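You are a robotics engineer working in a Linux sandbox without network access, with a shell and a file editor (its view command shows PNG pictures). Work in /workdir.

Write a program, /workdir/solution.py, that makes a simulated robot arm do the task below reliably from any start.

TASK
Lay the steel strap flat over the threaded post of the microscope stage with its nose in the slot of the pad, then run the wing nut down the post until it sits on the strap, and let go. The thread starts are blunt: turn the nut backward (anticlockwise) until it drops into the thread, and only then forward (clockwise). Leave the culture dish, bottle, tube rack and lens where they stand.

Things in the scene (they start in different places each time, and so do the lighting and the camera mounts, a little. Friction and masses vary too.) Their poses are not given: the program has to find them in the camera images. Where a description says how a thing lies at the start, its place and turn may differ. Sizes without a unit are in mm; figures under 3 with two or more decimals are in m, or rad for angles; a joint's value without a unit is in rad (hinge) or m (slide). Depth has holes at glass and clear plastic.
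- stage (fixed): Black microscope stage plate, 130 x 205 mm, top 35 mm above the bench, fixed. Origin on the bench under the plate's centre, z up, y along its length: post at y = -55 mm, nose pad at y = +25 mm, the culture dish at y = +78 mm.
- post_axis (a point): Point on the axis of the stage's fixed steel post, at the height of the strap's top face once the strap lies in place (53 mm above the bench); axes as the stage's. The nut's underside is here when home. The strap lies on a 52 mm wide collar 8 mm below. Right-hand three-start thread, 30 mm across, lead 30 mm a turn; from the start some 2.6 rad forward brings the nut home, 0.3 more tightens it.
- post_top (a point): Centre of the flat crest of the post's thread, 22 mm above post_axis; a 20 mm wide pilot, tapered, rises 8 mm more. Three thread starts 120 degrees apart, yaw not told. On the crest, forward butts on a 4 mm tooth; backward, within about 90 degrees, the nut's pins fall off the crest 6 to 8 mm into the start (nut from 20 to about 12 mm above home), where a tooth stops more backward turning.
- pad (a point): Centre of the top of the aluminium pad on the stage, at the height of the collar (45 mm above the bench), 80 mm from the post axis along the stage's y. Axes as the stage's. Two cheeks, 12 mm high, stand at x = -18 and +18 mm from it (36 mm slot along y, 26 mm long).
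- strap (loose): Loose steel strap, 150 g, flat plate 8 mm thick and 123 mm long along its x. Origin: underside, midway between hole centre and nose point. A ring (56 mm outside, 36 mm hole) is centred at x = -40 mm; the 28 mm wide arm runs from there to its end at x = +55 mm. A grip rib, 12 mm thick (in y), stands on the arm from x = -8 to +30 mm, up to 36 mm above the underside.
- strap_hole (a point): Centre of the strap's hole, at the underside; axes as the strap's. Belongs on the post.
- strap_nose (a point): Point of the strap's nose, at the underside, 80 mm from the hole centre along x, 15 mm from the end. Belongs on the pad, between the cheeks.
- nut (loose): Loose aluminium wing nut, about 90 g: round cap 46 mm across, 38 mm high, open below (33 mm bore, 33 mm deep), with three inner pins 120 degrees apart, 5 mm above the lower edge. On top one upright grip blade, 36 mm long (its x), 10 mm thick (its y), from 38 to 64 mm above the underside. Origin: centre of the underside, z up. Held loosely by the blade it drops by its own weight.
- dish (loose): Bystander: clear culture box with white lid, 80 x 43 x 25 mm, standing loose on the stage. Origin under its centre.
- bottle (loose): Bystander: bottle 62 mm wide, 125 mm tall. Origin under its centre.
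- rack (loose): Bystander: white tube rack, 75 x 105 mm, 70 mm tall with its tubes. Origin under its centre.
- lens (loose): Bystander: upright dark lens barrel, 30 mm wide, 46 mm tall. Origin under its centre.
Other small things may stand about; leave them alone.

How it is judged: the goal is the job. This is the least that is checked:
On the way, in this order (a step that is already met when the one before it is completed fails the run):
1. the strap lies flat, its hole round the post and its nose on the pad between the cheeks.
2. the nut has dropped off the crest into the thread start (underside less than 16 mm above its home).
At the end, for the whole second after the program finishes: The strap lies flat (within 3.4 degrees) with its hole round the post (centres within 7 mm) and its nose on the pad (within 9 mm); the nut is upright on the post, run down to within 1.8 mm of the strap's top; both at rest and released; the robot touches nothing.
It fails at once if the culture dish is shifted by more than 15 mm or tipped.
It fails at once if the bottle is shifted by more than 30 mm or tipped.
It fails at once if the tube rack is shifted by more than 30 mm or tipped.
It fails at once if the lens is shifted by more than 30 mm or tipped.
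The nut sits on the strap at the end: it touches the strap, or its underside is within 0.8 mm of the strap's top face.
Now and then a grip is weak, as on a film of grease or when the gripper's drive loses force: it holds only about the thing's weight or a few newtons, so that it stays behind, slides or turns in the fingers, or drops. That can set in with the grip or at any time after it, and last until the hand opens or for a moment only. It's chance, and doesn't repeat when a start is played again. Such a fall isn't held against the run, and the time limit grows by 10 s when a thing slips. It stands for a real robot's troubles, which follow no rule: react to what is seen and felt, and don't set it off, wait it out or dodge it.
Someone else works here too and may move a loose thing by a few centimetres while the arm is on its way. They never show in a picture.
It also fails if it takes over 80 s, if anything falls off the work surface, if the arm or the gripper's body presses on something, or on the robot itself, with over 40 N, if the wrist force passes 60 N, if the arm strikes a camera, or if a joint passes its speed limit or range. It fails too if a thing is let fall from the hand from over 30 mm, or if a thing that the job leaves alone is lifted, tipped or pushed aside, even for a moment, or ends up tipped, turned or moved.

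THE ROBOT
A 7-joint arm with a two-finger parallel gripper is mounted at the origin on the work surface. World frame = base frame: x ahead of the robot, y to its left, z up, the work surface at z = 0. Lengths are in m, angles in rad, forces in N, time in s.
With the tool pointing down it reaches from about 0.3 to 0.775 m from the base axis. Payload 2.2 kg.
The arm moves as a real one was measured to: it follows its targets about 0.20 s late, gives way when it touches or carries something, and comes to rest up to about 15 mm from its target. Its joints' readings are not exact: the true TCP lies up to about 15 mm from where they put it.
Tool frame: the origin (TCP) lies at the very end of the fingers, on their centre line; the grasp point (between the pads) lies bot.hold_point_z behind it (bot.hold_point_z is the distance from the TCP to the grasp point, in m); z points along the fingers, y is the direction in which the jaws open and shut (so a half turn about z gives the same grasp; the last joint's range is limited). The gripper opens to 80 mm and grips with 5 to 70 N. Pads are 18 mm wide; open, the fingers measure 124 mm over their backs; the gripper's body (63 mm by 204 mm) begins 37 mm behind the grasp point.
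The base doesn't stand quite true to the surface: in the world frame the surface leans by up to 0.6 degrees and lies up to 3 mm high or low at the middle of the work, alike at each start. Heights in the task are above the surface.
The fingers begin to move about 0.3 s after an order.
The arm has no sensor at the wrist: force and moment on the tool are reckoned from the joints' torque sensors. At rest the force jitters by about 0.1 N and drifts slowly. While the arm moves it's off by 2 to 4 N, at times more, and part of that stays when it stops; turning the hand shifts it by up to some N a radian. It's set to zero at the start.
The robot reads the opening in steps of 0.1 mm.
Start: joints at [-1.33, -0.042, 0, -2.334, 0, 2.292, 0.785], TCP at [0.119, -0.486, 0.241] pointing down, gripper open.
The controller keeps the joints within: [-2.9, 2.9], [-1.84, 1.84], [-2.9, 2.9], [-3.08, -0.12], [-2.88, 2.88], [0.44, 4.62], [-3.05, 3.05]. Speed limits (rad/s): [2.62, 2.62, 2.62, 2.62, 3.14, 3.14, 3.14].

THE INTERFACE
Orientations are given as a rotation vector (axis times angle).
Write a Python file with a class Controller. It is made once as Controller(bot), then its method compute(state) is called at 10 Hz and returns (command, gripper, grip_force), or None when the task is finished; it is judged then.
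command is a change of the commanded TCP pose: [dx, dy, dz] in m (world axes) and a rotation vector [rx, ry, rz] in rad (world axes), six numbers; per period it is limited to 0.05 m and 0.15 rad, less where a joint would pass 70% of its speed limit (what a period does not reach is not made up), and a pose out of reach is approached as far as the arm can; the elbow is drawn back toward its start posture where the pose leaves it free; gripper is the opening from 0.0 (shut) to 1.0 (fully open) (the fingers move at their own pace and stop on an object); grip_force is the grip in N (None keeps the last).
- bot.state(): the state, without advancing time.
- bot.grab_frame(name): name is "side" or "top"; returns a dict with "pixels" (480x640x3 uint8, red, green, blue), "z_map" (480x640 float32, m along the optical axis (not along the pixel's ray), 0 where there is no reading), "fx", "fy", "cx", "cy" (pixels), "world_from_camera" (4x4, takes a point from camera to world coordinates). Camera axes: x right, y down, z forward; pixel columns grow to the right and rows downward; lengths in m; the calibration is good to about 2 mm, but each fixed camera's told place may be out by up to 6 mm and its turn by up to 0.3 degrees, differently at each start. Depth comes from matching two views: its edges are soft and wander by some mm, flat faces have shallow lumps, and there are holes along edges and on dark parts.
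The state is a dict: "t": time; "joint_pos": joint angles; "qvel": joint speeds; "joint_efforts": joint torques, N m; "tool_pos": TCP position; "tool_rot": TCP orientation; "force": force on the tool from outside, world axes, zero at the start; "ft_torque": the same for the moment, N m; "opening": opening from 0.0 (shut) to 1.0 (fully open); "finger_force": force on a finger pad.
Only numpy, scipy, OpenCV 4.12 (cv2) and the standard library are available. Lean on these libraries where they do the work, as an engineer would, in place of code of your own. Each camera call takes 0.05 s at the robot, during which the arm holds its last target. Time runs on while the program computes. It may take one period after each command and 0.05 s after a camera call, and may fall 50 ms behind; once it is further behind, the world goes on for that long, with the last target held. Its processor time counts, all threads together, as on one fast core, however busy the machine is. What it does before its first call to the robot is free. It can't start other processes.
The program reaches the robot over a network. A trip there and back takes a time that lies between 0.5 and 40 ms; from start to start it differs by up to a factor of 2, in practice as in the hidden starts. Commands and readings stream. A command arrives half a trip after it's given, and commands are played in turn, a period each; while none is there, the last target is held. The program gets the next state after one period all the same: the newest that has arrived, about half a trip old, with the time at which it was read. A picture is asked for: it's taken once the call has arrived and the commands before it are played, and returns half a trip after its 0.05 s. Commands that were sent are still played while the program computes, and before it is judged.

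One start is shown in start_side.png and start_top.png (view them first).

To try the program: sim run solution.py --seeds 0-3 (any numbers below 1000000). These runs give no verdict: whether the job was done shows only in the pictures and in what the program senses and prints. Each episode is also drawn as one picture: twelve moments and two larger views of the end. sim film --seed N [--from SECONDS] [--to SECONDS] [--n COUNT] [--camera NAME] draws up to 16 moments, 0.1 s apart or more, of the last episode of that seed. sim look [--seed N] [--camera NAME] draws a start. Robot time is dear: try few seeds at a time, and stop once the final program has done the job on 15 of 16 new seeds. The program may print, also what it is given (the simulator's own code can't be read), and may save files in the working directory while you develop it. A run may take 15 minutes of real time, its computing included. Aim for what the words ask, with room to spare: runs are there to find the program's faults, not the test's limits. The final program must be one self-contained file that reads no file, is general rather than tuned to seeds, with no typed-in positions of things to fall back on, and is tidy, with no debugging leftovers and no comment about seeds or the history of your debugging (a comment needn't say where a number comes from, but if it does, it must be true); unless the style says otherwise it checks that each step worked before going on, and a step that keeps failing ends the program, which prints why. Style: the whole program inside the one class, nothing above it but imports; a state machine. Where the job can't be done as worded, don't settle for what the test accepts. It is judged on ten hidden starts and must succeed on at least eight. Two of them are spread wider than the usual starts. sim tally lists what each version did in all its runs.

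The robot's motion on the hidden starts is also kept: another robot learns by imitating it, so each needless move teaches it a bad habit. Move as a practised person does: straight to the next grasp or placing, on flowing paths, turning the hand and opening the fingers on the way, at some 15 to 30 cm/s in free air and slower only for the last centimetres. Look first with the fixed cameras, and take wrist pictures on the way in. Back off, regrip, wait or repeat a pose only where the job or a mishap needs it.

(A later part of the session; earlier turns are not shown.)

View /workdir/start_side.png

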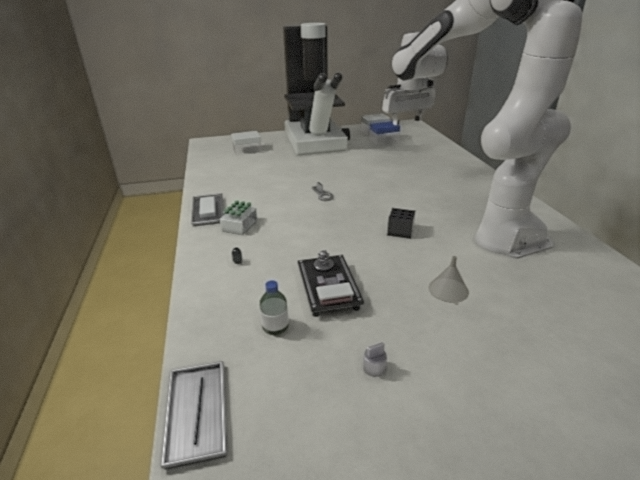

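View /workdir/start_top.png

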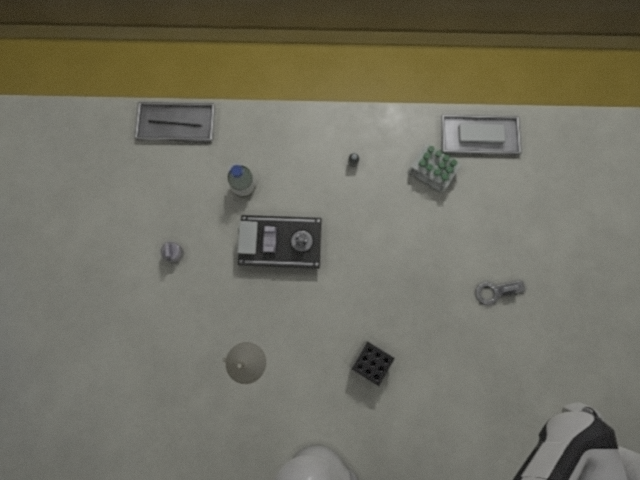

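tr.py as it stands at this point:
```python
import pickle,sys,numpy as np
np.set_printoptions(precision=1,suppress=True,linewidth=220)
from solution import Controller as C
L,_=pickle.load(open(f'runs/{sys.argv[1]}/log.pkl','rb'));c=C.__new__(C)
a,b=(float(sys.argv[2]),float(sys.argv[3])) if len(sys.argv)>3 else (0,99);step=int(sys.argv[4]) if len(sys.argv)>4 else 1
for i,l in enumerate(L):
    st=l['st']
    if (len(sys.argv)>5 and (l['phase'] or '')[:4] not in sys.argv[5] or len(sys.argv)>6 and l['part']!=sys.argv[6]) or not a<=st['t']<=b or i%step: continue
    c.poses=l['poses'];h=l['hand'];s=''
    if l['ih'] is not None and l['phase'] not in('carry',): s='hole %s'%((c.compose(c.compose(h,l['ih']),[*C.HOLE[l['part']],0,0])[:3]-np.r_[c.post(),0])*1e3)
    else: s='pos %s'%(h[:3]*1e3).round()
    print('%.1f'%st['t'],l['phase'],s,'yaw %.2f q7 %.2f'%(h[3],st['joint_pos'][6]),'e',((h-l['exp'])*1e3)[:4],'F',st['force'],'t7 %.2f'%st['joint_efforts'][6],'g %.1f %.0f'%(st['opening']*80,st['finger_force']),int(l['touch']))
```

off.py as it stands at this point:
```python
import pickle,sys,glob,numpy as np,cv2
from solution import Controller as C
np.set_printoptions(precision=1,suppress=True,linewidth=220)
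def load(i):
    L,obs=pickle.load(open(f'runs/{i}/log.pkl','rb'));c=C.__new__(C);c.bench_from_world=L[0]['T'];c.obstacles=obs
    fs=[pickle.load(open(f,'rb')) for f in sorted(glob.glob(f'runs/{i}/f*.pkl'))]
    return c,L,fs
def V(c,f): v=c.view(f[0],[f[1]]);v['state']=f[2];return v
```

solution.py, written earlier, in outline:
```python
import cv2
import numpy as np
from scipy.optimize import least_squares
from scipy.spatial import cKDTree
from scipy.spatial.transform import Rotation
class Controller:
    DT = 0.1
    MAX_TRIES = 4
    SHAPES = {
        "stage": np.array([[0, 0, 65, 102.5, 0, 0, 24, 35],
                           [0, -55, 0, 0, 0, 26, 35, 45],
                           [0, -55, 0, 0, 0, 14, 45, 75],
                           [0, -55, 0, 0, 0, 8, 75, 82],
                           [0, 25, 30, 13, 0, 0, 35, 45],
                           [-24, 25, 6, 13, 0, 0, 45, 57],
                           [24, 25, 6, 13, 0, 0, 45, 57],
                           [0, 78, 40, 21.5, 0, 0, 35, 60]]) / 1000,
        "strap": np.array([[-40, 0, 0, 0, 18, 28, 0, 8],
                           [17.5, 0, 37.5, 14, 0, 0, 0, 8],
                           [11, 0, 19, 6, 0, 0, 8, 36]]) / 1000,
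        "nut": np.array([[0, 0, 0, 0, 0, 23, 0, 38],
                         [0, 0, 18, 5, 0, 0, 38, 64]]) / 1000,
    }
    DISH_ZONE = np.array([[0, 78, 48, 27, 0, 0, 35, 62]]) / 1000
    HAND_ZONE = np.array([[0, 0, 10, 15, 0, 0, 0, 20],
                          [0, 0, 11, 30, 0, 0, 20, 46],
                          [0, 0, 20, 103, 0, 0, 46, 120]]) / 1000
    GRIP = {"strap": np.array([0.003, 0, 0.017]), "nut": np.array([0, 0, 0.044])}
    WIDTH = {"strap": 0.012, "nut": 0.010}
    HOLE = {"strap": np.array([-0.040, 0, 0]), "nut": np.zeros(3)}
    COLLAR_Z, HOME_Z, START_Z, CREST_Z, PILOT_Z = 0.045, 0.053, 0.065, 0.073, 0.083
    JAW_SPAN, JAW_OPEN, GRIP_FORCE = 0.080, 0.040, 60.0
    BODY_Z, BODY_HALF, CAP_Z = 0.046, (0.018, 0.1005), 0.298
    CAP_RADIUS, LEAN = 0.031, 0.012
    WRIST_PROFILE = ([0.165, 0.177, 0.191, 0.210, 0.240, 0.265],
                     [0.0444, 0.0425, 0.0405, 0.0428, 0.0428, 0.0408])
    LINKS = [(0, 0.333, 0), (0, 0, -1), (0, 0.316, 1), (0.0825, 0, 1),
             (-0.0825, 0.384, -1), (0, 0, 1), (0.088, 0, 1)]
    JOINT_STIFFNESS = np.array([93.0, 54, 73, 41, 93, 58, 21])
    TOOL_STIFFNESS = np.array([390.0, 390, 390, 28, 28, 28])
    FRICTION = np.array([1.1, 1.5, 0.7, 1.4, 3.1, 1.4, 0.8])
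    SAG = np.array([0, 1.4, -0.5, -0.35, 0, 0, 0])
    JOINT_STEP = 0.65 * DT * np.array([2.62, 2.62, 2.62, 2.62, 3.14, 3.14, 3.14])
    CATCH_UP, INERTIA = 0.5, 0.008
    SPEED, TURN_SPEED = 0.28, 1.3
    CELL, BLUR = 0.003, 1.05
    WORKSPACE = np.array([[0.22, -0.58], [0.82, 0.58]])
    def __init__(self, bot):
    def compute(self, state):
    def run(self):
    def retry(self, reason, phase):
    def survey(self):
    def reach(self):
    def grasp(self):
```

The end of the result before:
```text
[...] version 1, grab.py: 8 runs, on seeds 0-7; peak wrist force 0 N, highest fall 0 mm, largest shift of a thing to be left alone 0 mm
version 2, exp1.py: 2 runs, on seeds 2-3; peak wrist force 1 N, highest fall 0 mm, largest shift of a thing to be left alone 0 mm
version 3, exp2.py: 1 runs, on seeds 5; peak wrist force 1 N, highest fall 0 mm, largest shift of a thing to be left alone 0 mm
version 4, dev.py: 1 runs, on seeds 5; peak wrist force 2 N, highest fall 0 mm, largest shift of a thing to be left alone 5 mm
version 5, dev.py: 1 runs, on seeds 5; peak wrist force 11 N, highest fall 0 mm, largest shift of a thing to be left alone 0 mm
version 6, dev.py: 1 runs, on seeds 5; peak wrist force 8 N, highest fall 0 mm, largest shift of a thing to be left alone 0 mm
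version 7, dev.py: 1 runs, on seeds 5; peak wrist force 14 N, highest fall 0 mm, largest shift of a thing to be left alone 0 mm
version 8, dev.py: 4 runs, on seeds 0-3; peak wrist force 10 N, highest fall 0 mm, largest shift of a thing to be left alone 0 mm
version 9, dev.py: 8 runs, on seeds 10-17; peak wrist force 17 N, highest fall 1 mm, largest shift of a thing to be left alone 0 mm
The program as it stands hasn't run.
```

```bash
cd /workdir && cat -n solution.py | sed -n '664,670p;898,968p'; python3 tr.py 120225 19 40 1 turnrun_leav
```

```bash
cd /workdir && sim film --seed 17 --from 22 --n 12 --camera side; sim film --help
```

```text
   664	        return misfit < 0.25 and (np.abs(pose - home) < [0.009, 0.009, 0.004, 0.15, 0.09]).all()
   665	
   666	    def measure_nut(self, guess, views):
   667	        """The nut's pose on the post, and its misfit."""
   668	        fits = [self.match("nut", np.r_[guess[:2], z, guess[3:]], views, [0.003, 0.003, 0.01, 0.3, 0], on_stage=True)
   669	                for z in (self.HOME_Z, self.START_Z + 0.003)]
   670	        return min(fits, key=lambda fit: fit[1])
   898	        valid = (depth > 0).astype(np.float32)
   899	        cover = cv2.GaussianBlur(valid, (0, 0), self.BLUR) + 1e-6
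   900	
   901	        def predict(at):
   902	            fine = np.minimum(self.render(shape, at, origin, rays), background)
   903	            sharp = cv2.resize(fine, depth.shape[::-1], interpolation=cv2.INTER_AREA)
   904	            smooth = cv2.GaussianBlur(sharp * valid, (0, 0), self.BLUR) / cover
   905	            return np.where(depth > 0, smooth, sharp)
   906	
   907	        hidden = np.zeros(background.shape, bool)
   908	        if name == "stage":
   909	            hidden = np.isfinite(self.render(self.DISH_ZONE, pose, origin, rays))
   910	        if hand is not None:
   911	            hidden = np.isfinite(self.render(self.HAND_ZONE, hand, origin, rays))
   912	        hidden = cv2.dilate(hidden[::2, ::2].astype(np.uint8), np.ones((3, 3))) > 0
   913	        usable = np.zeros(depth.shape, bool)
   914	        usable[2:-2, 2:-2] = ((depth > 0) & ~hidden)[2:-2, 2:-2]
   915	        return depth[usable], usable, predict
   916	
   917	    def match(self, name, pose, views, spread=(0.01, 0.01, 0.001, 0.3, 0), rounds=3, on_stage=False, hand=None):
   918	        """Refine a pose by comparing blurred renderings with the depth images.
   919	
   920	        The spread is how far each coordinate is expected to be out; 0 holds it fixed.
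   921	        Returns the pose and the share of the part's pixels that disagree with it.
   922	        """
   923	        windows = [self.window(name, pose, view, on_stage, hand) for view in views]
   924	        depth = np.concatenate([window[0] for window in windows])
   925	        lever = 0.0012 / np.abs(self.SHAPES[name][:, :4]).max()
   926	        free = np.nonzero(spread)[0]
   927	        steps = np.diag([0.0012, 0.0012, 0.0012, lever, lever])[free]
   928	        prior = (steps.sum(axis=1) / np.array(spread)[free]) ** 2
   929	
   930	        def predict(at):
   931	            return np.concatenate([draw(at)[usable] for _, usable, draw in windows])
   932	
   933	        x = np.zeros(len(free))
   934	        for _ in range(rounds):
   935	            at = pose + x @ steps
   936	            slopes = np.array([predict(at + step) - predict(at - step) for step in steps]).T / 2
   937	            for _ in range(2):
   938	                images = [(draw(pose + x @ steps), usable) for _, usable, draw in windows]
   939	                residual = depth - np.concatenate([image[usable] for image, usable in images])
   940	                edges = np.concatenate([np.hypot(*np.gradient(image))[usable] for image, usable in images])
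   941	                variance = 0.002 ** 2 + (0.15 * edges) ** 2
   942	                weights = 1 / variance / (1 + residual ** 2 / variance / 6) ** 2
   943	                x += np.linalg.solve(slopes.T @ (slopes * weights[:, None]) + np.diag(10 * prior),
   944	                                     slopes.T @ (weights * residual) - 10 * prior * x)
   945	        on_part = np.abs(slopes).max(axis=1, initial=0) > 0.0005
   946	        wrong = residual[on_part] ** 2 > 16 * variance[on_part]
   947	        return pose + x @ steps, wrong.mean() if len(wrong) else 1.0
   948	
   949	    # ---------------------------------------------------------------- geometry
   950	
   951	    @staticmethod
   952	    def wrap(angle, period=2 * np.pi):
   953	        return (angle + period / 2) % period - period / 2
   954	
   955	    @staticmethod
   956	    def rotation(pose):
   957	        cy, sy, cp, sp = np.cos(pose[3]), np.sin(pose[3]), np.cos(pose[4]), np.sin(pose[4])
   958	        return np.array([[cy * cp, -sy, cy * sp], [sy * cp, cy, sy * sp], [-sp, 0, cp]])
   959	
   960	    def compose(self, frame, local):
   961	        """The pose of what has the local pose in the frame."""
   962	        return np.r_[frame[:3] + self.rotation(frame) @ local[:3], frame[3] + local[3],
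   963	                     frame[4] * np.cos(local[3]) + local[4]]
   964	
   965	    def relative(self, frame, pose):
   966	        """The inverse of compose."""
   967	        yaw = pose[3] - frame[3]
   968	        return np.r_[(pose[:3] - frame[:3]) @ self.rotation(frame), yaw, pose[4] - frame[4] * np.cos(yaw)]
23.0 turn_back hole [ 0.9 -0.  72.2] yaw 1.40 q7 -0.58 e [ 0.9 -0.   3.7  0. ] F [-1.2 -4.8  4.8] t7 -0.48 g 9.7 32 1
23.1 turn_back hole [ 1.4  0.1 70.8] yaw 1.40 q7 -0.58 e [1.4 0.1 5.8 0.5] F [-1.5 -4.6  7.9] t7 -0.46 g 9.8 33 1
23.2 turn_back hole [ 2.   0.3 71.1] yaw 1.40 q7 -0.59 e [  1.6   0.3   4.5 -15.1] F [-0.7 -5.3  2.1] t7 -1.48 g 9.7 31 1
23.3 turn_back hole [ 2.3  0.3 71. ] yaw 1.43 q7 -0.61 e [  1.6   0.3   4.4 -29.4] F [ 0.8 -4.8  2.8] t7 -1.30 g 9.7 32 1
23.4 turn_back hole [ 1.9  0.3 69.9] yaw 1.49 q7 -0.67 e [  1.    0.3   3.  -30.2] F [-0.1 -4.3  3.2] t7 -1.21 g 9.7 32 1
23.5 turn_back hole [ 1.9  0.4 69.5] yaw 1.56 q7 -0.74 e [  0.8   0.3   2.5 -27.6] F [ 1.1 -4.   1.4] t7 -1.10 g 9.7 32 1
23.6 turn_back hole [ 1.3  0.3 67.9] yaw 1.62 q7 -0.81 e [  0.    0.2   1.5 -23.5] F [ 1.2 -4.4  0.9] t7 -1.12 g 9.7 32 1
23.7 turn_back hole [ 1.5 -0.2 67.3] yaw 1.69 q7 -0.87 e [  0.2  -0.3   1.3 -22.2] F [ 2.4 -5.4  2.1] t7 -1.28 g 9.7 32 1
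23.8 run_down hole [ 1.8 -0.6 67.2] yaw 1.74 q7 -0.93 e [ 0.4 -0.8  2.2  0. ] F [ 1.8 -5.2  3.7] t7 -1.38 g 9.7 32 1
23.9 run_down hole [ 2.  -0.3 67.2] yaw 1.79 q7 -0.98 e [ 0.6 -0.5  3.  49.6] F [ 0.3 -5.8  3.4] t7 -1.49 g 9.7 32 1
24.0 run_down hole [ 2.  -0.3 67.2] yaw 1.80 q7 -0.99 e [ 0.3 -0.1  3.5 77.7] F [ 0.5 -4.7  4.3] t7 -0.27 g 9.7 32 1
24.1 run_down hole [ 2.  -0.4 67.2] yaw 1.75 q7 -0.93 e [ 0.2 -0.1  3.8 65. ] F [ 0.5 -4.5  4. ] t7 -0.52 g 9.7 32 1
24.2 run_down hole [ 2.1 -0.6 67.1] yaw 1.66 q7 -0.85 e [ 0.2 -0.1  3.8 54.3] F [-0.1 -3.6  4.2] t7 -0.45 g 9.7 32 1
24.3 run_down hole [ 2.3 -0.1 67.3] yaw 1.56 q7 -0.75 e [ 0.5  0.3  4.1 53.4] F [-1.2 -4.3  6.2] t7 -0.36 g 9.7 32 1
24.4 run_down hole [ 2.2  0.2 67.2] yaw 1.45 q7 -0.63 e [ 0.2  0.7  4.  57.1] F [-6.4 -4.8 10.3] t7 -0.13 g 10.4 33 1
24.5 run_down hole [ 2.   0.1 67.1] yaw 1.34 q7 -0.53 e [ 0.   0.7  3.9 78.3] F [-6.2 -5.9 10.5] t7 1.02 g 10.8 71 1
24.6 leave_nut hole [ 2.1  0.  67.3] yaw 1.24 q7 -0.43 e [  0.    0.6   4.1 102.4] F [-4.  -5.7 11.6] t7 1.58 g 11.9 81 1
24.7 leave_nut hole [ 3.7 -0.7 68.5] yaw 1.09 q7 -0.29 e [ 1.6 -0.4  5.3 77.7] F [-2.2 -4.2  4.6] t7 -0.23 g 9.6 62 1
24.8 leave_nut hole [ 3.5 -0.7 68.2] yaw 1.00 q7 -0.21 e [   1.5   -0.8    3.  -122.6] F [-2.5 -3.6  4.9] t7 -0.49 g 9.6 61 1
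24.9 leave_nut hole [ 3.  -0.7 68. ] yaw 1.02 q7 -0.23 e [   1.1   -0.8    1.7 -158.6] F [-4.1 -2.6  6.4] t7 -1.68 g 9.7 63 1
25.0 leave_nut hole [ 2.9 -0.3 67.9] yaw 1.10 q7 -0.30 e [   1.    -0.5    1.2 -110.9] F [ 0.6 -3.5  1.7] t7 -0.79 g 13.2 0 1
25.1 leave_nut pos [479.   9. 112.] yaw 1.18 q7 -0.38 e [  1.2  -0.3   1.  -49.1] F [ 0.1 -2.8  1. ] t7 -0.67 g 22.2 0 1
25.2 leave_nut pos [479.   8. 112.] yaw 1.21 q7 -0.41 e [  1.6  -0.8   1.2 -23.1] F [ 0.3 -3.6  1.7] t7 -0.85 g 32.0 0 1
25.3 leave_nut pos [480.   8. 113.] yaw 1.22 q7 -0.43 e [  2.1  -1.2  -0.4 -12.8] F [ 0.7 -3.3  1.5] t7 -0.80 g 38.8 0 1
25.4 leave_nut pos [481.   8. 116.] yaw 1.23 q7 -0.44 e [ 3.3 -1.2 -4.4 -8.5] F [-0.  -3.5 -0.1] t7 -0.93 g 39.9 0 1
25.5 leave_nut pos [483.   8. 125.] yaw 1.23 q7 -0.44 e [ 5.  -1.1 -6.9 -6.6] F [ 1.6 -3.4 -0.5] t7 -0.79 g 40.0 0 1
25.6 leave_nut pos [484.   8. 140.] yaw 1.23 q7 -0.44 e [ 6.7 -1.2 -6.8 -6. ] F [ 0.4 -3.7  1. ] t7 -0.98 g 40.0 0 1
25.7 leave_nut pos [485.   8. 156.] yaw 1.23 q7 -0.44 e [ 7.6 -1.2 -5.2 -6.1] F [-0.4 -4.5 -0.4] t7 -1.16 g 40.0 0 1
25.8 None pos [485.   8. 170.] yaw 1.23 q7 -0.44 e [ 7.4 -1.3 -2.  -6.4] F [-0.5 -4.9  1. ] t7 -1.19 g 40.0 0 1
```

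```text
picture: /workdir/pics/part_1_17.png
usage: sim film [-h] [--seed SEED] [--from START] [--to STOP] [--n N]
                [--camera CAMERA]

options:
  -h, --help       show this help message and exit
  --seed SEED
  --from START
  --to STOP
  --n N
  --camera CAMERA
```

View /workdir/pics/part_1_17.png

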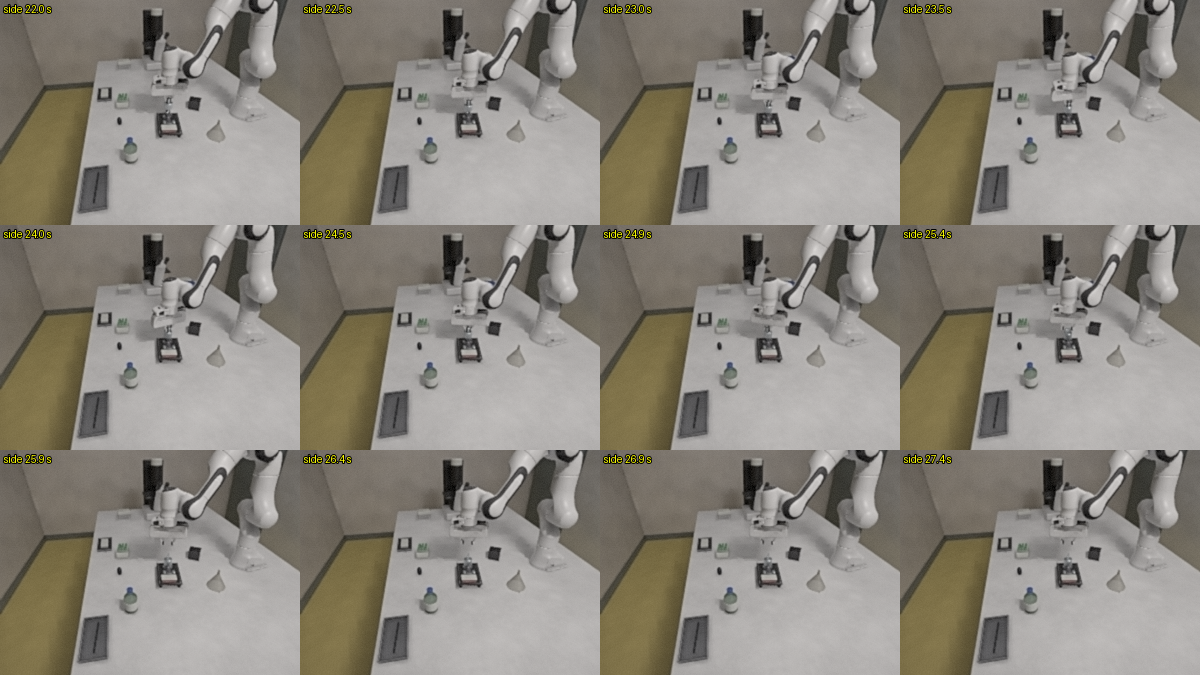

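```bash
cd /workdir && export OMP_NUM_THREADS=1 OPENBLAS_NUM_THREADS=1; cat out.txt | grep -E 'id |seed|nut ' ; cat > nz.py <<'E'
from off import *
rows=[]
for i in sys.argv[1:]:
    c,L,fs=load(i);c.poses=L[-1]['poses'];fr=[f[1] for f in fs[-3:]];v=c.view('side',fr);yaw=L[-1]['hand'][3]
    def pr(p): q=(p-v['origin'])@v['axes'];return q[:,:2]/q[:,2:]*v['fx']+[v['cx'],v['cy']]
    r=30;S=6;u0,v0=pr(np.r_[c.post(),.085][None])[0].astype(int)-r
    rgb=np.mean([f['pixels'] for f in fr],0).astype(np.uint8)
    row=[]
    for z in(None,.053,.073):
        im=cv2.resize(rgb[v0:v0+2*r,u0:u0+2*r,::-1],None,fx=S,fy=S,interpolation=cv2.INTER_CUBIC)
        if z:
          po=np.r_[c.post(),z,yaw,0]
          for x,y,hx,hy,ri,ro,z0,z1 in C.SHAPES['nut']:
            a=np.linspace(0,6.283,40)
            e=np.c_[np.cos(a),np.sin(a)]*ro if ro else np.array([[1,1],[1,-1],[-1,-1],[-1,1]])*[hx,hy]
            for zz in(z0,z1):cv2.polylines(im,[np.round((pr(np.c_[e+[x,y],np.full(len(e),zz)]@c.rotation(po).T+po[:3])-[u0,v0]+.5)*S-.5).astype(np.int32)],True,(0,0,255))
        row.append(im)
    d=v['z_map'][v0:v0+2*r,u0:u0+2*r];m=np.median(d[d>0]);dd=cv2.applyColorMap(np.clip((d-m+.1)/.25*255,0,255).astype(np.uint8),cv2.COLORMAP_JET);dd[d==0]=0
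    row.append(cv2.resize(dd,None,fx=S,fy=S,interpolation=cv2.INTER_NEAREST))
    rows.append(np.hstack(row))
    for z in(.053,.06,.068,.075):
        p,m=c.match('nut',np.r_[c.post(),z,yaw,0],[v],[0.003, 0.003, 0.01, 0.3, 0],on_stage=True);print(i,z,(p-np.r_[c.post(),.053,yaw,0])*1e3,round(m,3))
cv2.imwrite('pics/d.png',np.vstack(rows))
E
python3 nz.py 120225 121443
```

View /workdir/pics/d.png

```text
seed 10: ran (32.03 s, 1.27 s of it while the program computed)
    nut [ 1.8  0.3  0.1 37.9  0. ] 0.06134969325153374 True
    Done: the nut sits on the strap.
    id 122239
seed 11: ran (29.83 s, 1.38 s of it while the program computed)
    nut [   2.3   -1.8   -0.7 -121.     0. ] 0.1468354430379747 True
    Done: the nut sits on the strap.
    id 122285
seed 12: ran (35.56 s, 2.23 s of it while the program computed)
    fallen nut 0.55697405 [526.8 308.5   0.  229.3   0. ] 0.02968036529680365
    fallen nut 0.57270277 [525.8 307.4   0.  396.3   0. ] 0.04424778761061947
    fallen nut 0.5392757 [526.5 307.8   0.  211.7   0. ] 0.05203619909502263
    id 120541
seed 13: ran (29.28 s, 1.32 s of it while the program computed)
    nut [ 0.5  1.6 -0.2  5.3  0. ] 0.08633093525179857 True
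    Done: the nut sits on the strap.
    id 121877
seed 14: ran (34.11 s, 1.21 s of it while the program computed)
    18.9 s: the nut slipped from the fingers; trying again.
    nut [  0.8  -0.3   0.9 -34.2   0. ] 0.04846938775510204 True
    Done: the nut sits on the strap.
    id 120963
seed 15: ran (31.07 s, 1.2 s of it while the program computed)
    nut [ 0.6  0.8  1.  28.2  0. ] 0.0392156862745098 True
    Done: the nut sits on the strap.
    id 121759
seed 16: ran (37.68 s, 1.34 s of it while the program computed)
    27.8 s: the nut does not go over the post; trying again.
    nut [  2.1  -0.8  -0.8 -99.4   0. ] 0.058823529411764705 True
    Done: the nut sits on the strap.
    id 121443
seed 17: ran (27.41 s, 1.3 s of it while the program computed)
    nut [ 0.8 -0.   0.5 75.5  0. ] 0.07344632768361582 False
    Done: the nut sits on the strap.
    id 120225
seed 10 drawn, picture: /workdir/pics/film_27_10.png
seed 11 drawn, picture: /workdir/pics/film_27_11.png
seed 12 drawn, picture: /workdir/pics/film_27_12.png
seed 13 drawn, picture: /workdir/pics/film_27_13.png
seed 14 drawn, picture: /workdir/pics/film_27_14.png
seed 15 drawn, picture: /workdir/pics/film_27_15.png
seed 16 drawn, picture: /workdir/pics/film_27_16.png
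seed 17 drawn, picture: /workdir/pics/film_27_17.png
120225 0.053 [ 0.8  0.   0.4 78.3  0. ] 0.068
120225 0.06 [ 0.7 -0.7  3.2 31.2  0. ] 0.109
120225 0.068 [ 0.1 -1.4  7.8 29.6  0. ] 0.296
120225 0.075 [-0.1 -1.  13.7 82.9  0. ] 0.389
121443 0.053 [   2.1   -0.8   -0.8 -105.8    0. ] 0.059
121443 0.06 [   2.    -0.9    0.7 -121.8    0. ] 0.075
121443 0.068 [   2.2   -1.7    6.6 -195.1    0. ] 0.258
121443 0.075 [   1.5   -2.2   13.5 -210.     0. ] 0.421
```

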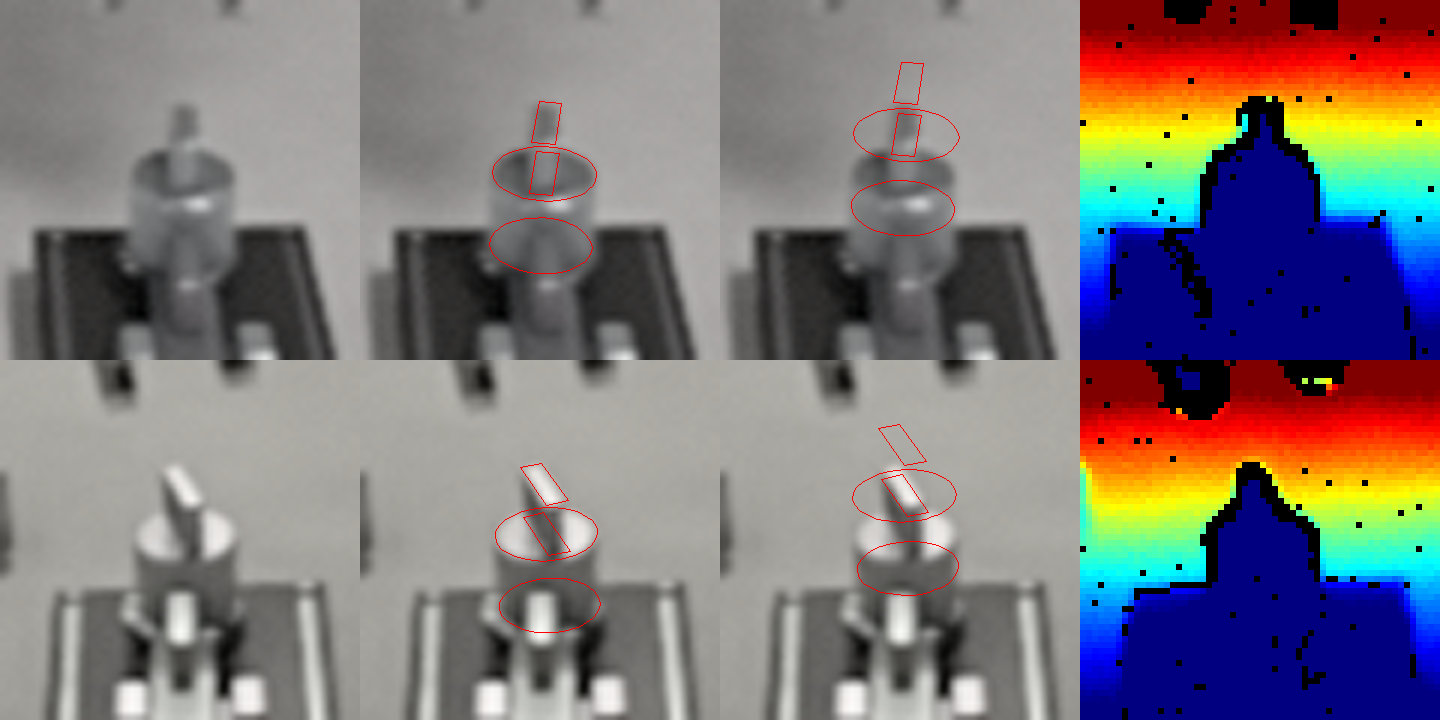

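```bash
cd /workdir && cat > tb.py <<'E'
import pickle,sys,numpy as np
np.set_printoptions(precision=1,suppress=True,linewidth=250)
from solution import Controller as C
c=C.__new__(C)
for i in sys.argv[1:]:
    L,_=pickle.load(open(f'runs/{i}/log.pkl','rb'));print('==',i)
    for ph in('turn_back','run_down'):
        g=[l for l in L if l['phase']==ph and l['ih'] is not None]
        if not g: continue
        y0=g[0]['hand'][3]
        print(ph[:4],'yaw',' '.join('%4.0f'%((l['hand'][3]-y0)*100) for l in g))
        print('       z',' '.join('%4.1f'%(c.compose(l['hand'],l['ih'])[2]*1e3) for l in g))
        print('     lag',' '.join('%4.0f'%((l['exp'][3]-l['hand'][3])*1e3) for l in g))
        print('      ff',' '.join('%4.0f'%(l['st']['finger_force']) for l in g))
        print('      Fz',' '.join('%4.0f'%(l['st']['force'][2]) for l in g))
E
python3 tb.py 122239 122285 121877 120963 121759 121443; python3 tr.py 120225 16 23 2
```

```text
== 122239
turn yaw    0   -0    0    2    7   15   23   31   39   47   55   63   71   79   87   95  103  111  119  127  135  143  151  159  167  174  181  187
       z 72.9 72.6 72.6 72.7 73.0 74.1 74.3 74.5 74.7 74.8 74.7 74.1 73.6 73.6 73.6 73.6 73.5 73.5 73.4 73.3 72.4 71.2 70.8 70.6 69.9 68.4 66.4 64.3
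     lag    0    1   17   37   53   44   38   37   36   35   34   32   32   32   32   32   32   33   33   33   33   33   32   30   28   27   25   21
      ff   60   60   60   60   60   60   60   60   60   60   60   60   60   60   60   60   60   60   60   60   60   60   60   60   60   60   60   60
      Fz    4    6    1    3    2    6    4    7    6    4    3    4    5    5    5    6    3    4    3    3   -2    1    2    2    0   -0   -1   -1
run_ yaw    0    5    6    1   -7  -18  -30  -42  -55  -68  -81  -94 -107 -120 -133 -146 -159 -172 -184 -195 -205 -213 -221 -228 -235 -242 -249 -256 -263
       z 63.7 63.7 63.7 63.5 63.0 62.5 61.9 61.4 60.8 60.4 60.0 59.3 58.5 57.9 57.1 56.4 55.8 55.2 54.6 54.0 53.5 53.1 52.8 52.4 52.1 51.9 51.9 51.8 51.8
     lag    0  -47  -80  -72  -62  -61  -57  -55  -53  -52  -51  -51  -50  -50  -50  -50  -50  -47  -42  -37  -32  -27  -26  -26  -26  -27  -27  -27  -27
      ff   60   60   60   60   60   60   60   60   60   60   60   60   60   60   60   60   60   60   60   60   60   60   60   60   60   60   60   60   60
      Fz    0    2    4    1    3    4    5    3    5    2    2    1    1    0    2    1    0    0    2    2    2    1    2    1    1    1    1    1    1
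== 122285
turn yaw    0   -0    0    2    6   10   14   18   21
       z 64.6 64.5 64.7 64.9 64.8 64.9 65.0 65.1 65.2
     lag    0    0   17   27   28   28   31   39   50
      ff   60   60   60   60   60   60   60   61   62
      Fz    6    8    4    4    9   11   12   11   11
run_ yaw    0    4    5   -1   -9  -19  -30  -42  -55  -68  -81  -94 -107 -120 -133 -146 -159 -172 -185 -198 -211 -224 -235 -246 -256 -264 -272 -279 -286 -293
       z 65.2 65.4 65.4 65.5 65.3 65.0 64.5 63.9 63.2 62.6 62.0 61.4 60.8 60.1 59.4 58.9 58.2 57.6 57.0 56.3 55.7 55.1 54.5 54.1 53.5 53.2 53.1 53.0 53.0 52.9
     lag    0  -40  -67  -52  -43  -52  -54  -53  -52  -51  -51  -50  -50  -50  -50  -50  -50  -50  -50  -50  -50  -46  -41  -36  -31  -27  -26  -27  -29  -30
      ff   62   65   66   61   60   60   60   60   60   60   60   60   60   60   60   60   60   60   60   60   60   60   60   60   60   60   60   60   60   60
      Fz   10   10   10   10    6    3    2    2    1   -0    1    2    1    1    1    2    3    4    3    4    3    3    4    2    3    3    4    9   10   10
== 121877
turn yaw    0   -0    0    4   10   17   24   32   40   48   56   64   72   80   88   96  104  110
       z 72.6 72.4 72.7 72.6 72.5 72.5 72.6 72.6 72.6 72.6 72.6 72.3 72.1 71.6 70.2 68.3 66.2 65.0
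     lag    0    0   14   24   28   27   26   26   27   26   25   24   24   24   23   22   19   14
      ff   60   60   60   60   60   60   60   60   60   60   60   60   60   60   60   60   60   60
      Fz    6    8    3    5    6    5    5    4    3    3    4    3    2    1   -1   -0    0    4
run_ yaw    0    5    5    0   -8  -19  -31  -43  -56  -69  -82  -95 -108 -121 -134 -147 -160 -173 -186 -199 -212 -224 -235 -245 -254 -262 -269 -276
       z 65.2 65.2 65.3 65.3 65.0 64.4 63.9 63.4 62.8 62.2 61.6 61.1 60.4 59.8 59.3 58.7 58.2 57.4 56.8 56.1 55.3 54.5 54.0 53.4 53.0 52.9 52.9 52.9
     lag    0  -47  -72  -63  -54  -52  -48  -45  -43  -42  -41  -41  -41  -41  -41  -41  -41  -41  -41  -41  -40  -36  -31  -26  -22  -22  -22  -23
      ff   60   60   60   60   60   60   60   60   60   60   60   60   60   60   60   60   60   60   60   60   60   60   60   60   60   60   60   60
      Fz    4    7    6    1    0    1    3    2    2    2    1    1    1    0    2    2    2    3    2    1    2    3    3    3    2    2    2    3
== 120963
turn yaw    0    0    1    4   10   18   25   33   41   48   57   65   73   81   89   97  105  113  121  129  136
       z 73.3 73.3 73.7 73.5 73.5 73.5 73.5 73.5 73.5 73.4 73.4 73.4 73.4 73.3 73.1 73.0 72.5 71.2 69.1 67.0 65.9
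     lag    0   -1   10   18   20   19   18   19   21   21   20   19   19   19   18   18   17   16   16   14   11
      ff   60   60   60   60   60   60   60   60   60   60   60   60   60   60   60   60   60   60   60   60   60
      Fz    6    8   -0    3    2    2    2    3    4    5    8    7    8    8    6    4    0   -1   -1   -1    6
run_ yaw    0    5    5   -0   -9  -19  -31  -44  -57  -70  -83  -96 -109 -122 -135 -148 -161 -174 -187 -200 -213 -226 -238 -249 -259 -268 -276
       z 66.0 66.0 66.2 66.2 65.9 65.2 64.8 64.1 63.5 62.9 62.3 61.7 61.0 60.4 59.9 59.2 58.7 58.0 57.3 56.7 56.0 55.4 54.8 54.2 53.8 53.8 53.8
     lag    0  -47  -67  -57  -47  -43  -39  -36  -34  -33  -32  -32  -31  -31  -31  -31  -31  -31  -31  -31  -32  -30  -27  -24  -21  -18  -18
      ff   60   60   60   60   60   60   60   60   60   60   60   60   60   60   60   60   60   60   60   60   60   60   60   60   60   60   60
      Fz    8    9    4    1   -0    2    1    1    0    2    2    1    1    1   -0    0   -1   -0    0    0    1    1   -0    2    3    2    2
== 121759
turn yaw    0   -0    0    3    9   16   24   32   40   48   56   64   72   80   87   94  101  108  115  123  130  137  143  149  154
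       z 74.8 74.7 74.9 74.9 74.8 74.8 73.8 73.2 73.3 73.2 72.4 70.9 71.0 71.0 71.0 70.9 70.9 70.8 70.8 70.6 69.7 68.5 66.3 64.0 63.0
     lag    0    0   16   31   34   32   29   26   26   26   25   25   26   24   24   24   24   25   25   24   22   21   19   16   15
      ff   60   60   60   60   60   60   60   60   60   60   60   60   60   60   60   60   60   60   60   60   60   60   60   60   60
      Fz    9   11    6    7    7    6    2    4    5    4   -0    5    6    6    8    7    9    7    5    3    3    0    1   -0    8
run_ yaw    0    5    5    0   -8  -19  -31  -43  -56  -69  -82  -95 -108 -121 -134 -147 -160 -173 -185 -196 -206 -215 -223 -230 -237 -244 -251 -258 -265 -272
       z 63.1 63.3 63.5 63.5 63.0 62.6 62.0 61.5 60.9 60.4 59.8 59.2 58.5 57.9 57.3 56.6 55.9 55.3 54.7 54.1 53.6 53.2 52.8 52.5 52.1 51.7 51.5 51.4 51.4 51.4
     lag    0  -45  -72  -62  -53  -51  -48  -45  -42  -41  -41  -40  -40  -40  -40  -40  -40  -38  -34  -30  -25  -22  -21  -21  -21  -22  -22  -22  -23  -23
      ff   60   60   60   60   60   60   60   60   60   60   60   60   60   60   60   60   60   60   60   60   60   60   60   60   60   60   60   60   60   60
      Fz   11   11    9    3    4    4    4    3    4    2    4    2    4    4    3    5    3    3    4    4    4    4    4    4    5    4    5    5    5    5
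== 121443
turn yaw    0   -0    1    4    8   12   15   18   21
       z 65.3 65.2 65.8 65.8 65.7 65.8 65.8 65.8 65.8
     lag    0    0    8   12   11   13   22   34   46
      ff   60   60   60   60   60   60   61   62   63
      Fz    7    9    2    6    8   10   10    9    8
run_ yaw    0    3    4   -2  -11  -20  -32  -44  -57  -70  -83  -96 -109 -122 -135 -148 -161 -174 -187 -200 -213 -226 -238 -250 -261 -271 -279 -287 -294
       z 65.9 65.9 66.1 66.2 66.2 65.9 65.3 64.7 64.0 63.5 62.8 62.1 61.5 60.8 60.3 59.6 58.9 58.3 57.7 57.0 56.4 55.8 55.2 54.6 54.1 53.6 53.6 53.5 53.6
     lag    0  -35  -56  -38  -30  -37  -37  -36  -35  -34  -34  -34  -33  -33  -33  -33  -33  -33  -33  -33  -33  -33  -31  -28  -24  -21  -19  -19  -20
      ff   66   64   65   60   59   59   59   59   59   59   59   59   59   59   59   59   59   59   59   59   59   59   59   59   59   59   59   59   59
      Fz    7    7    9    9    5    2    2    3    2    1    2    1    1    1   -1    1    1    1    1    1    1    1    1    2    2    3    3    2    2
16.0 reach pos [ 457. -362.  118.] yaw 1.04 q7 -1.00 e [-2.7  0.2  3.8 -1.9] F [-2.7 -4.6  2.6] t7 -1.24 g 40.0 0 0
16.3 reach pos [ 461. -363.  108.] yaw 1.04 q7 -1.00 e [1.  1.6 2.1 3.5] F [-0.7 -3.5  2.1] t7 -0.36 g 40.0 0 0
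16.7 grasp pos [ 460. -361.  101.] yaw 1.04 q7 -1.00 e [1.7 1.7 1.7 1.4] F [ 0.1 -3.9  2.3] t7 -0.78 g 40.0 0 0
16.9 grasp pos [ 459. -362.   97.] yaw 1.04 q7 -1.00 e [ 0.6  1.8  2.4 -0.1] F [-0.4 -3.9  2.5] t7 -0.73 g 40.0 0 0
17.1 grasp pos [ 460. -362.   84.] yaw 1.04 q7 -1.00 e [0.7 3.3 4.3 0.2] F [-1.  -3.8  2.1] t7 -1.01 g 40.0 0 0
17.3 grasp pos [ 459. -363.   64.] yaw 1.04 q7 -1.00 e [-0.5  2.3  2.7 -2.3] F [-0.9 -4.3  0.8] t7 -0.65 g 40.0 0 0
17.5 grasp pos [ 461. -363.   50.] yaw 1.04 q7 -1.00 e [0.7 2.3 0.3 0.2] F [-1.4 -3.2 -0.1] t7 -0.62 g 40.0 0 0
17.7 grasp pos [ 462. -363.   44.] yaw 1.04 q7 -1.00 e [ 1.7  2.1 -1.5 -0.9] F [-2.4 -2.2  0.6] t7 -0.52 g 40.0 0 0
17.9 grasp pos [ 462. -364.   44.] yaw 1.04 q7 -1.00 e [ 1.7  1.3 -0.5  2.3] F [-2.3 -2.2  0.8] t7 -0.24 g 36.6 0 0
18.1 grasp pos [ 461. -365.   44.] yaw 1.04 q7 -0.99 e [ 1.   0.4 -0.2  5.8] F [-2.  -2.2  0.7] t7 -0.16 g 17.8 0 0
18.3 carry pos [ 461. -365.   44.] yaw 1.04 q7 -0.99 e [1.1 0.3 0.  4.2] F [-1.8 -2.1  0.2] t7 -0.08 g 9.6 60 0
18.5 carry pos [ 461. -365.   45.] yaw 1.04 q7 -0.98 e [ 1.4  0.3 -2.1  2.8] F [-2.  -2.3 -0.4] t7 -0.15 g 9.7 32 0
18.7 carry pos [ 463. -366.   61.] yaw 1.04 q7 -0.97 e [ 3.3 -0.7 -9.8  3.9] F [-1.4 -2.3 -0. ] t7 -0.10 g 9.7 32 0
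18.9 carry pos [ 467. -364.  100.] yaw 1.05 q7 -0.96 e [ 6.5 -5.2 -8.5  0.5] F [-0.6 -4.7 -0.8] t7 -0.15 g 9.7 32 0
19.1 carry pos [ 472. -338.  142.] yaw 1.07 q7 -0.93 e [ 10.9 -10.1  -5.9  -5.7] F [-0.6 -6.   0.7] t7 -0.31 g 9.7 32 0
19.3 carry pos [ 478. -288.  170.] yaw 1.12 q7 -0.89 e [15.  -7.9 -1.3 -4.2] F [-1.4 -4.1  1.8] t7 -0.33 g 9.7 32 0
19.5 carry pos [ 477. -229.  176.] yaw 1.17 q7 -0.84 e [11.6 -2.8 -1.8 -2.2] F [-0.5 -4.4 -1.3] t7 -0.30 g 9.7 32 0
19.7 carry pos [ 477. -172.  178.] yaw 1.23 q7 -0.79 e [ 8.9 -0.5 -1.9 -1.3] F [-0.1 -5.1  0.1] t7 -0.39 g 9.7 32 0
19.9 carry pos [ 476. -115.  178.] yaw 1.28 q7 -0.73 e [ 6.2  0.7 -2.4 -0.8] F [-0.5 -5.7 -1.9] t7 -0.54 g 9.7 32 0
20.1 carry pos [476. -60. 178.] yaw 1.33 q7 -0.68 e [ 3.7  1.8 -2.1  0.3] F [-2.2 -4.8  0.4] t7 -0.63 g 9.7 32 0
20.3 carry pos [475. -16. 179.] yaw 1.38 q7 -0.63 e [ 1.1  3.3 -1.4  4. ] F [ 0.3 -3.8  0.5] t7 -0.44 g 9.7 32 0
20.5 carry pos [473.   4. 176.] yaw 1.40 q7 -0.61 e [-1.5  2.8  1.1  5.2] F [ 0.7 -4.2  0.3] t7 -0.38 g 9.7 32 0
20.7 carry pos [472.   8. 168.] yaw 1.40 q7 -0.61 e [-3.4  0.8 -0.2  3.8] F [ 0.9 -3.6  0.1] t7 -0.28 g 9.7 32 0
21.0 carry pos [473.   7. 158.] yaw 1.40 q7 -0.61 e [-2.1 -1.3 -0.7  3.1] F [ 0.4 -2.9  0.2] t7 -0.10 g 9.7 32 0
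21.5 lower hole [  0.6  -4.7 108.7] yaw 1.40 q7 -0.60 e [-1.2 -1.  -0.2  1.4] F [ 1.6 -4.3  0. ] t7 -0.22 g 9.7 32 0
21.7 lower hole [  1.   -4.4 105.9] yaw 1.40 q7 -0.60 e [-0.6 -1.2  0.2  0.9] F [ 0.9 -4.7  0.2] t7 -0.30 g 9.7 32 0
21.9 lower hole [  0.9  -2.6 100.1] yaw 1.40 q7 -0.59 e [ 0.  -0.8 -0.1  0.5] F [ 0.3 -4.7 -0.2] t7 -0.40 g 9.7 32 0
22.1 lower hole [-0.6 -0.9 93.2] yaw 1.40 q7 -0.59 e [-0.8 -0.4 -1.6  0.9] F [ 0.6 -4.4 -0.3] t7 -0.45 g 9.7 32 0
22.3 lower hole [-0.2 -1.3 89.5] yaw 1.40 q7 -0.59 e [-0.2 -1.2 -0.7 -0.5] F [ 0.2 -3.9  0.4] t7 -0.36 g 9.7 32 0
22.5 lower hole [-0.  -0.8 83.9] yaw 1.40 q7 -0.59 e [-0.  -0.8 -0.9  0.2] F [-0.4 -4.7  0.3] t7 -0.50 g 9.7 32 0
22.7 lower hole [ 0.1 -0.4 78.7] yaw 1.40 q7 -0.59 e [ 0.1 -0.4  0.   0.3] F [-0.2 -4.4  0.9] t7 -0.39 g 9.7 32 0
22.9 lower hole [ 0.8 -0.2 74.5] yaw 1.40 q7 -0.59 e [ 0.8 -0.2  2.6 -0.2] F [-1.  -4.1  4.3] t7 -0.33 g 9.7 32 1
```

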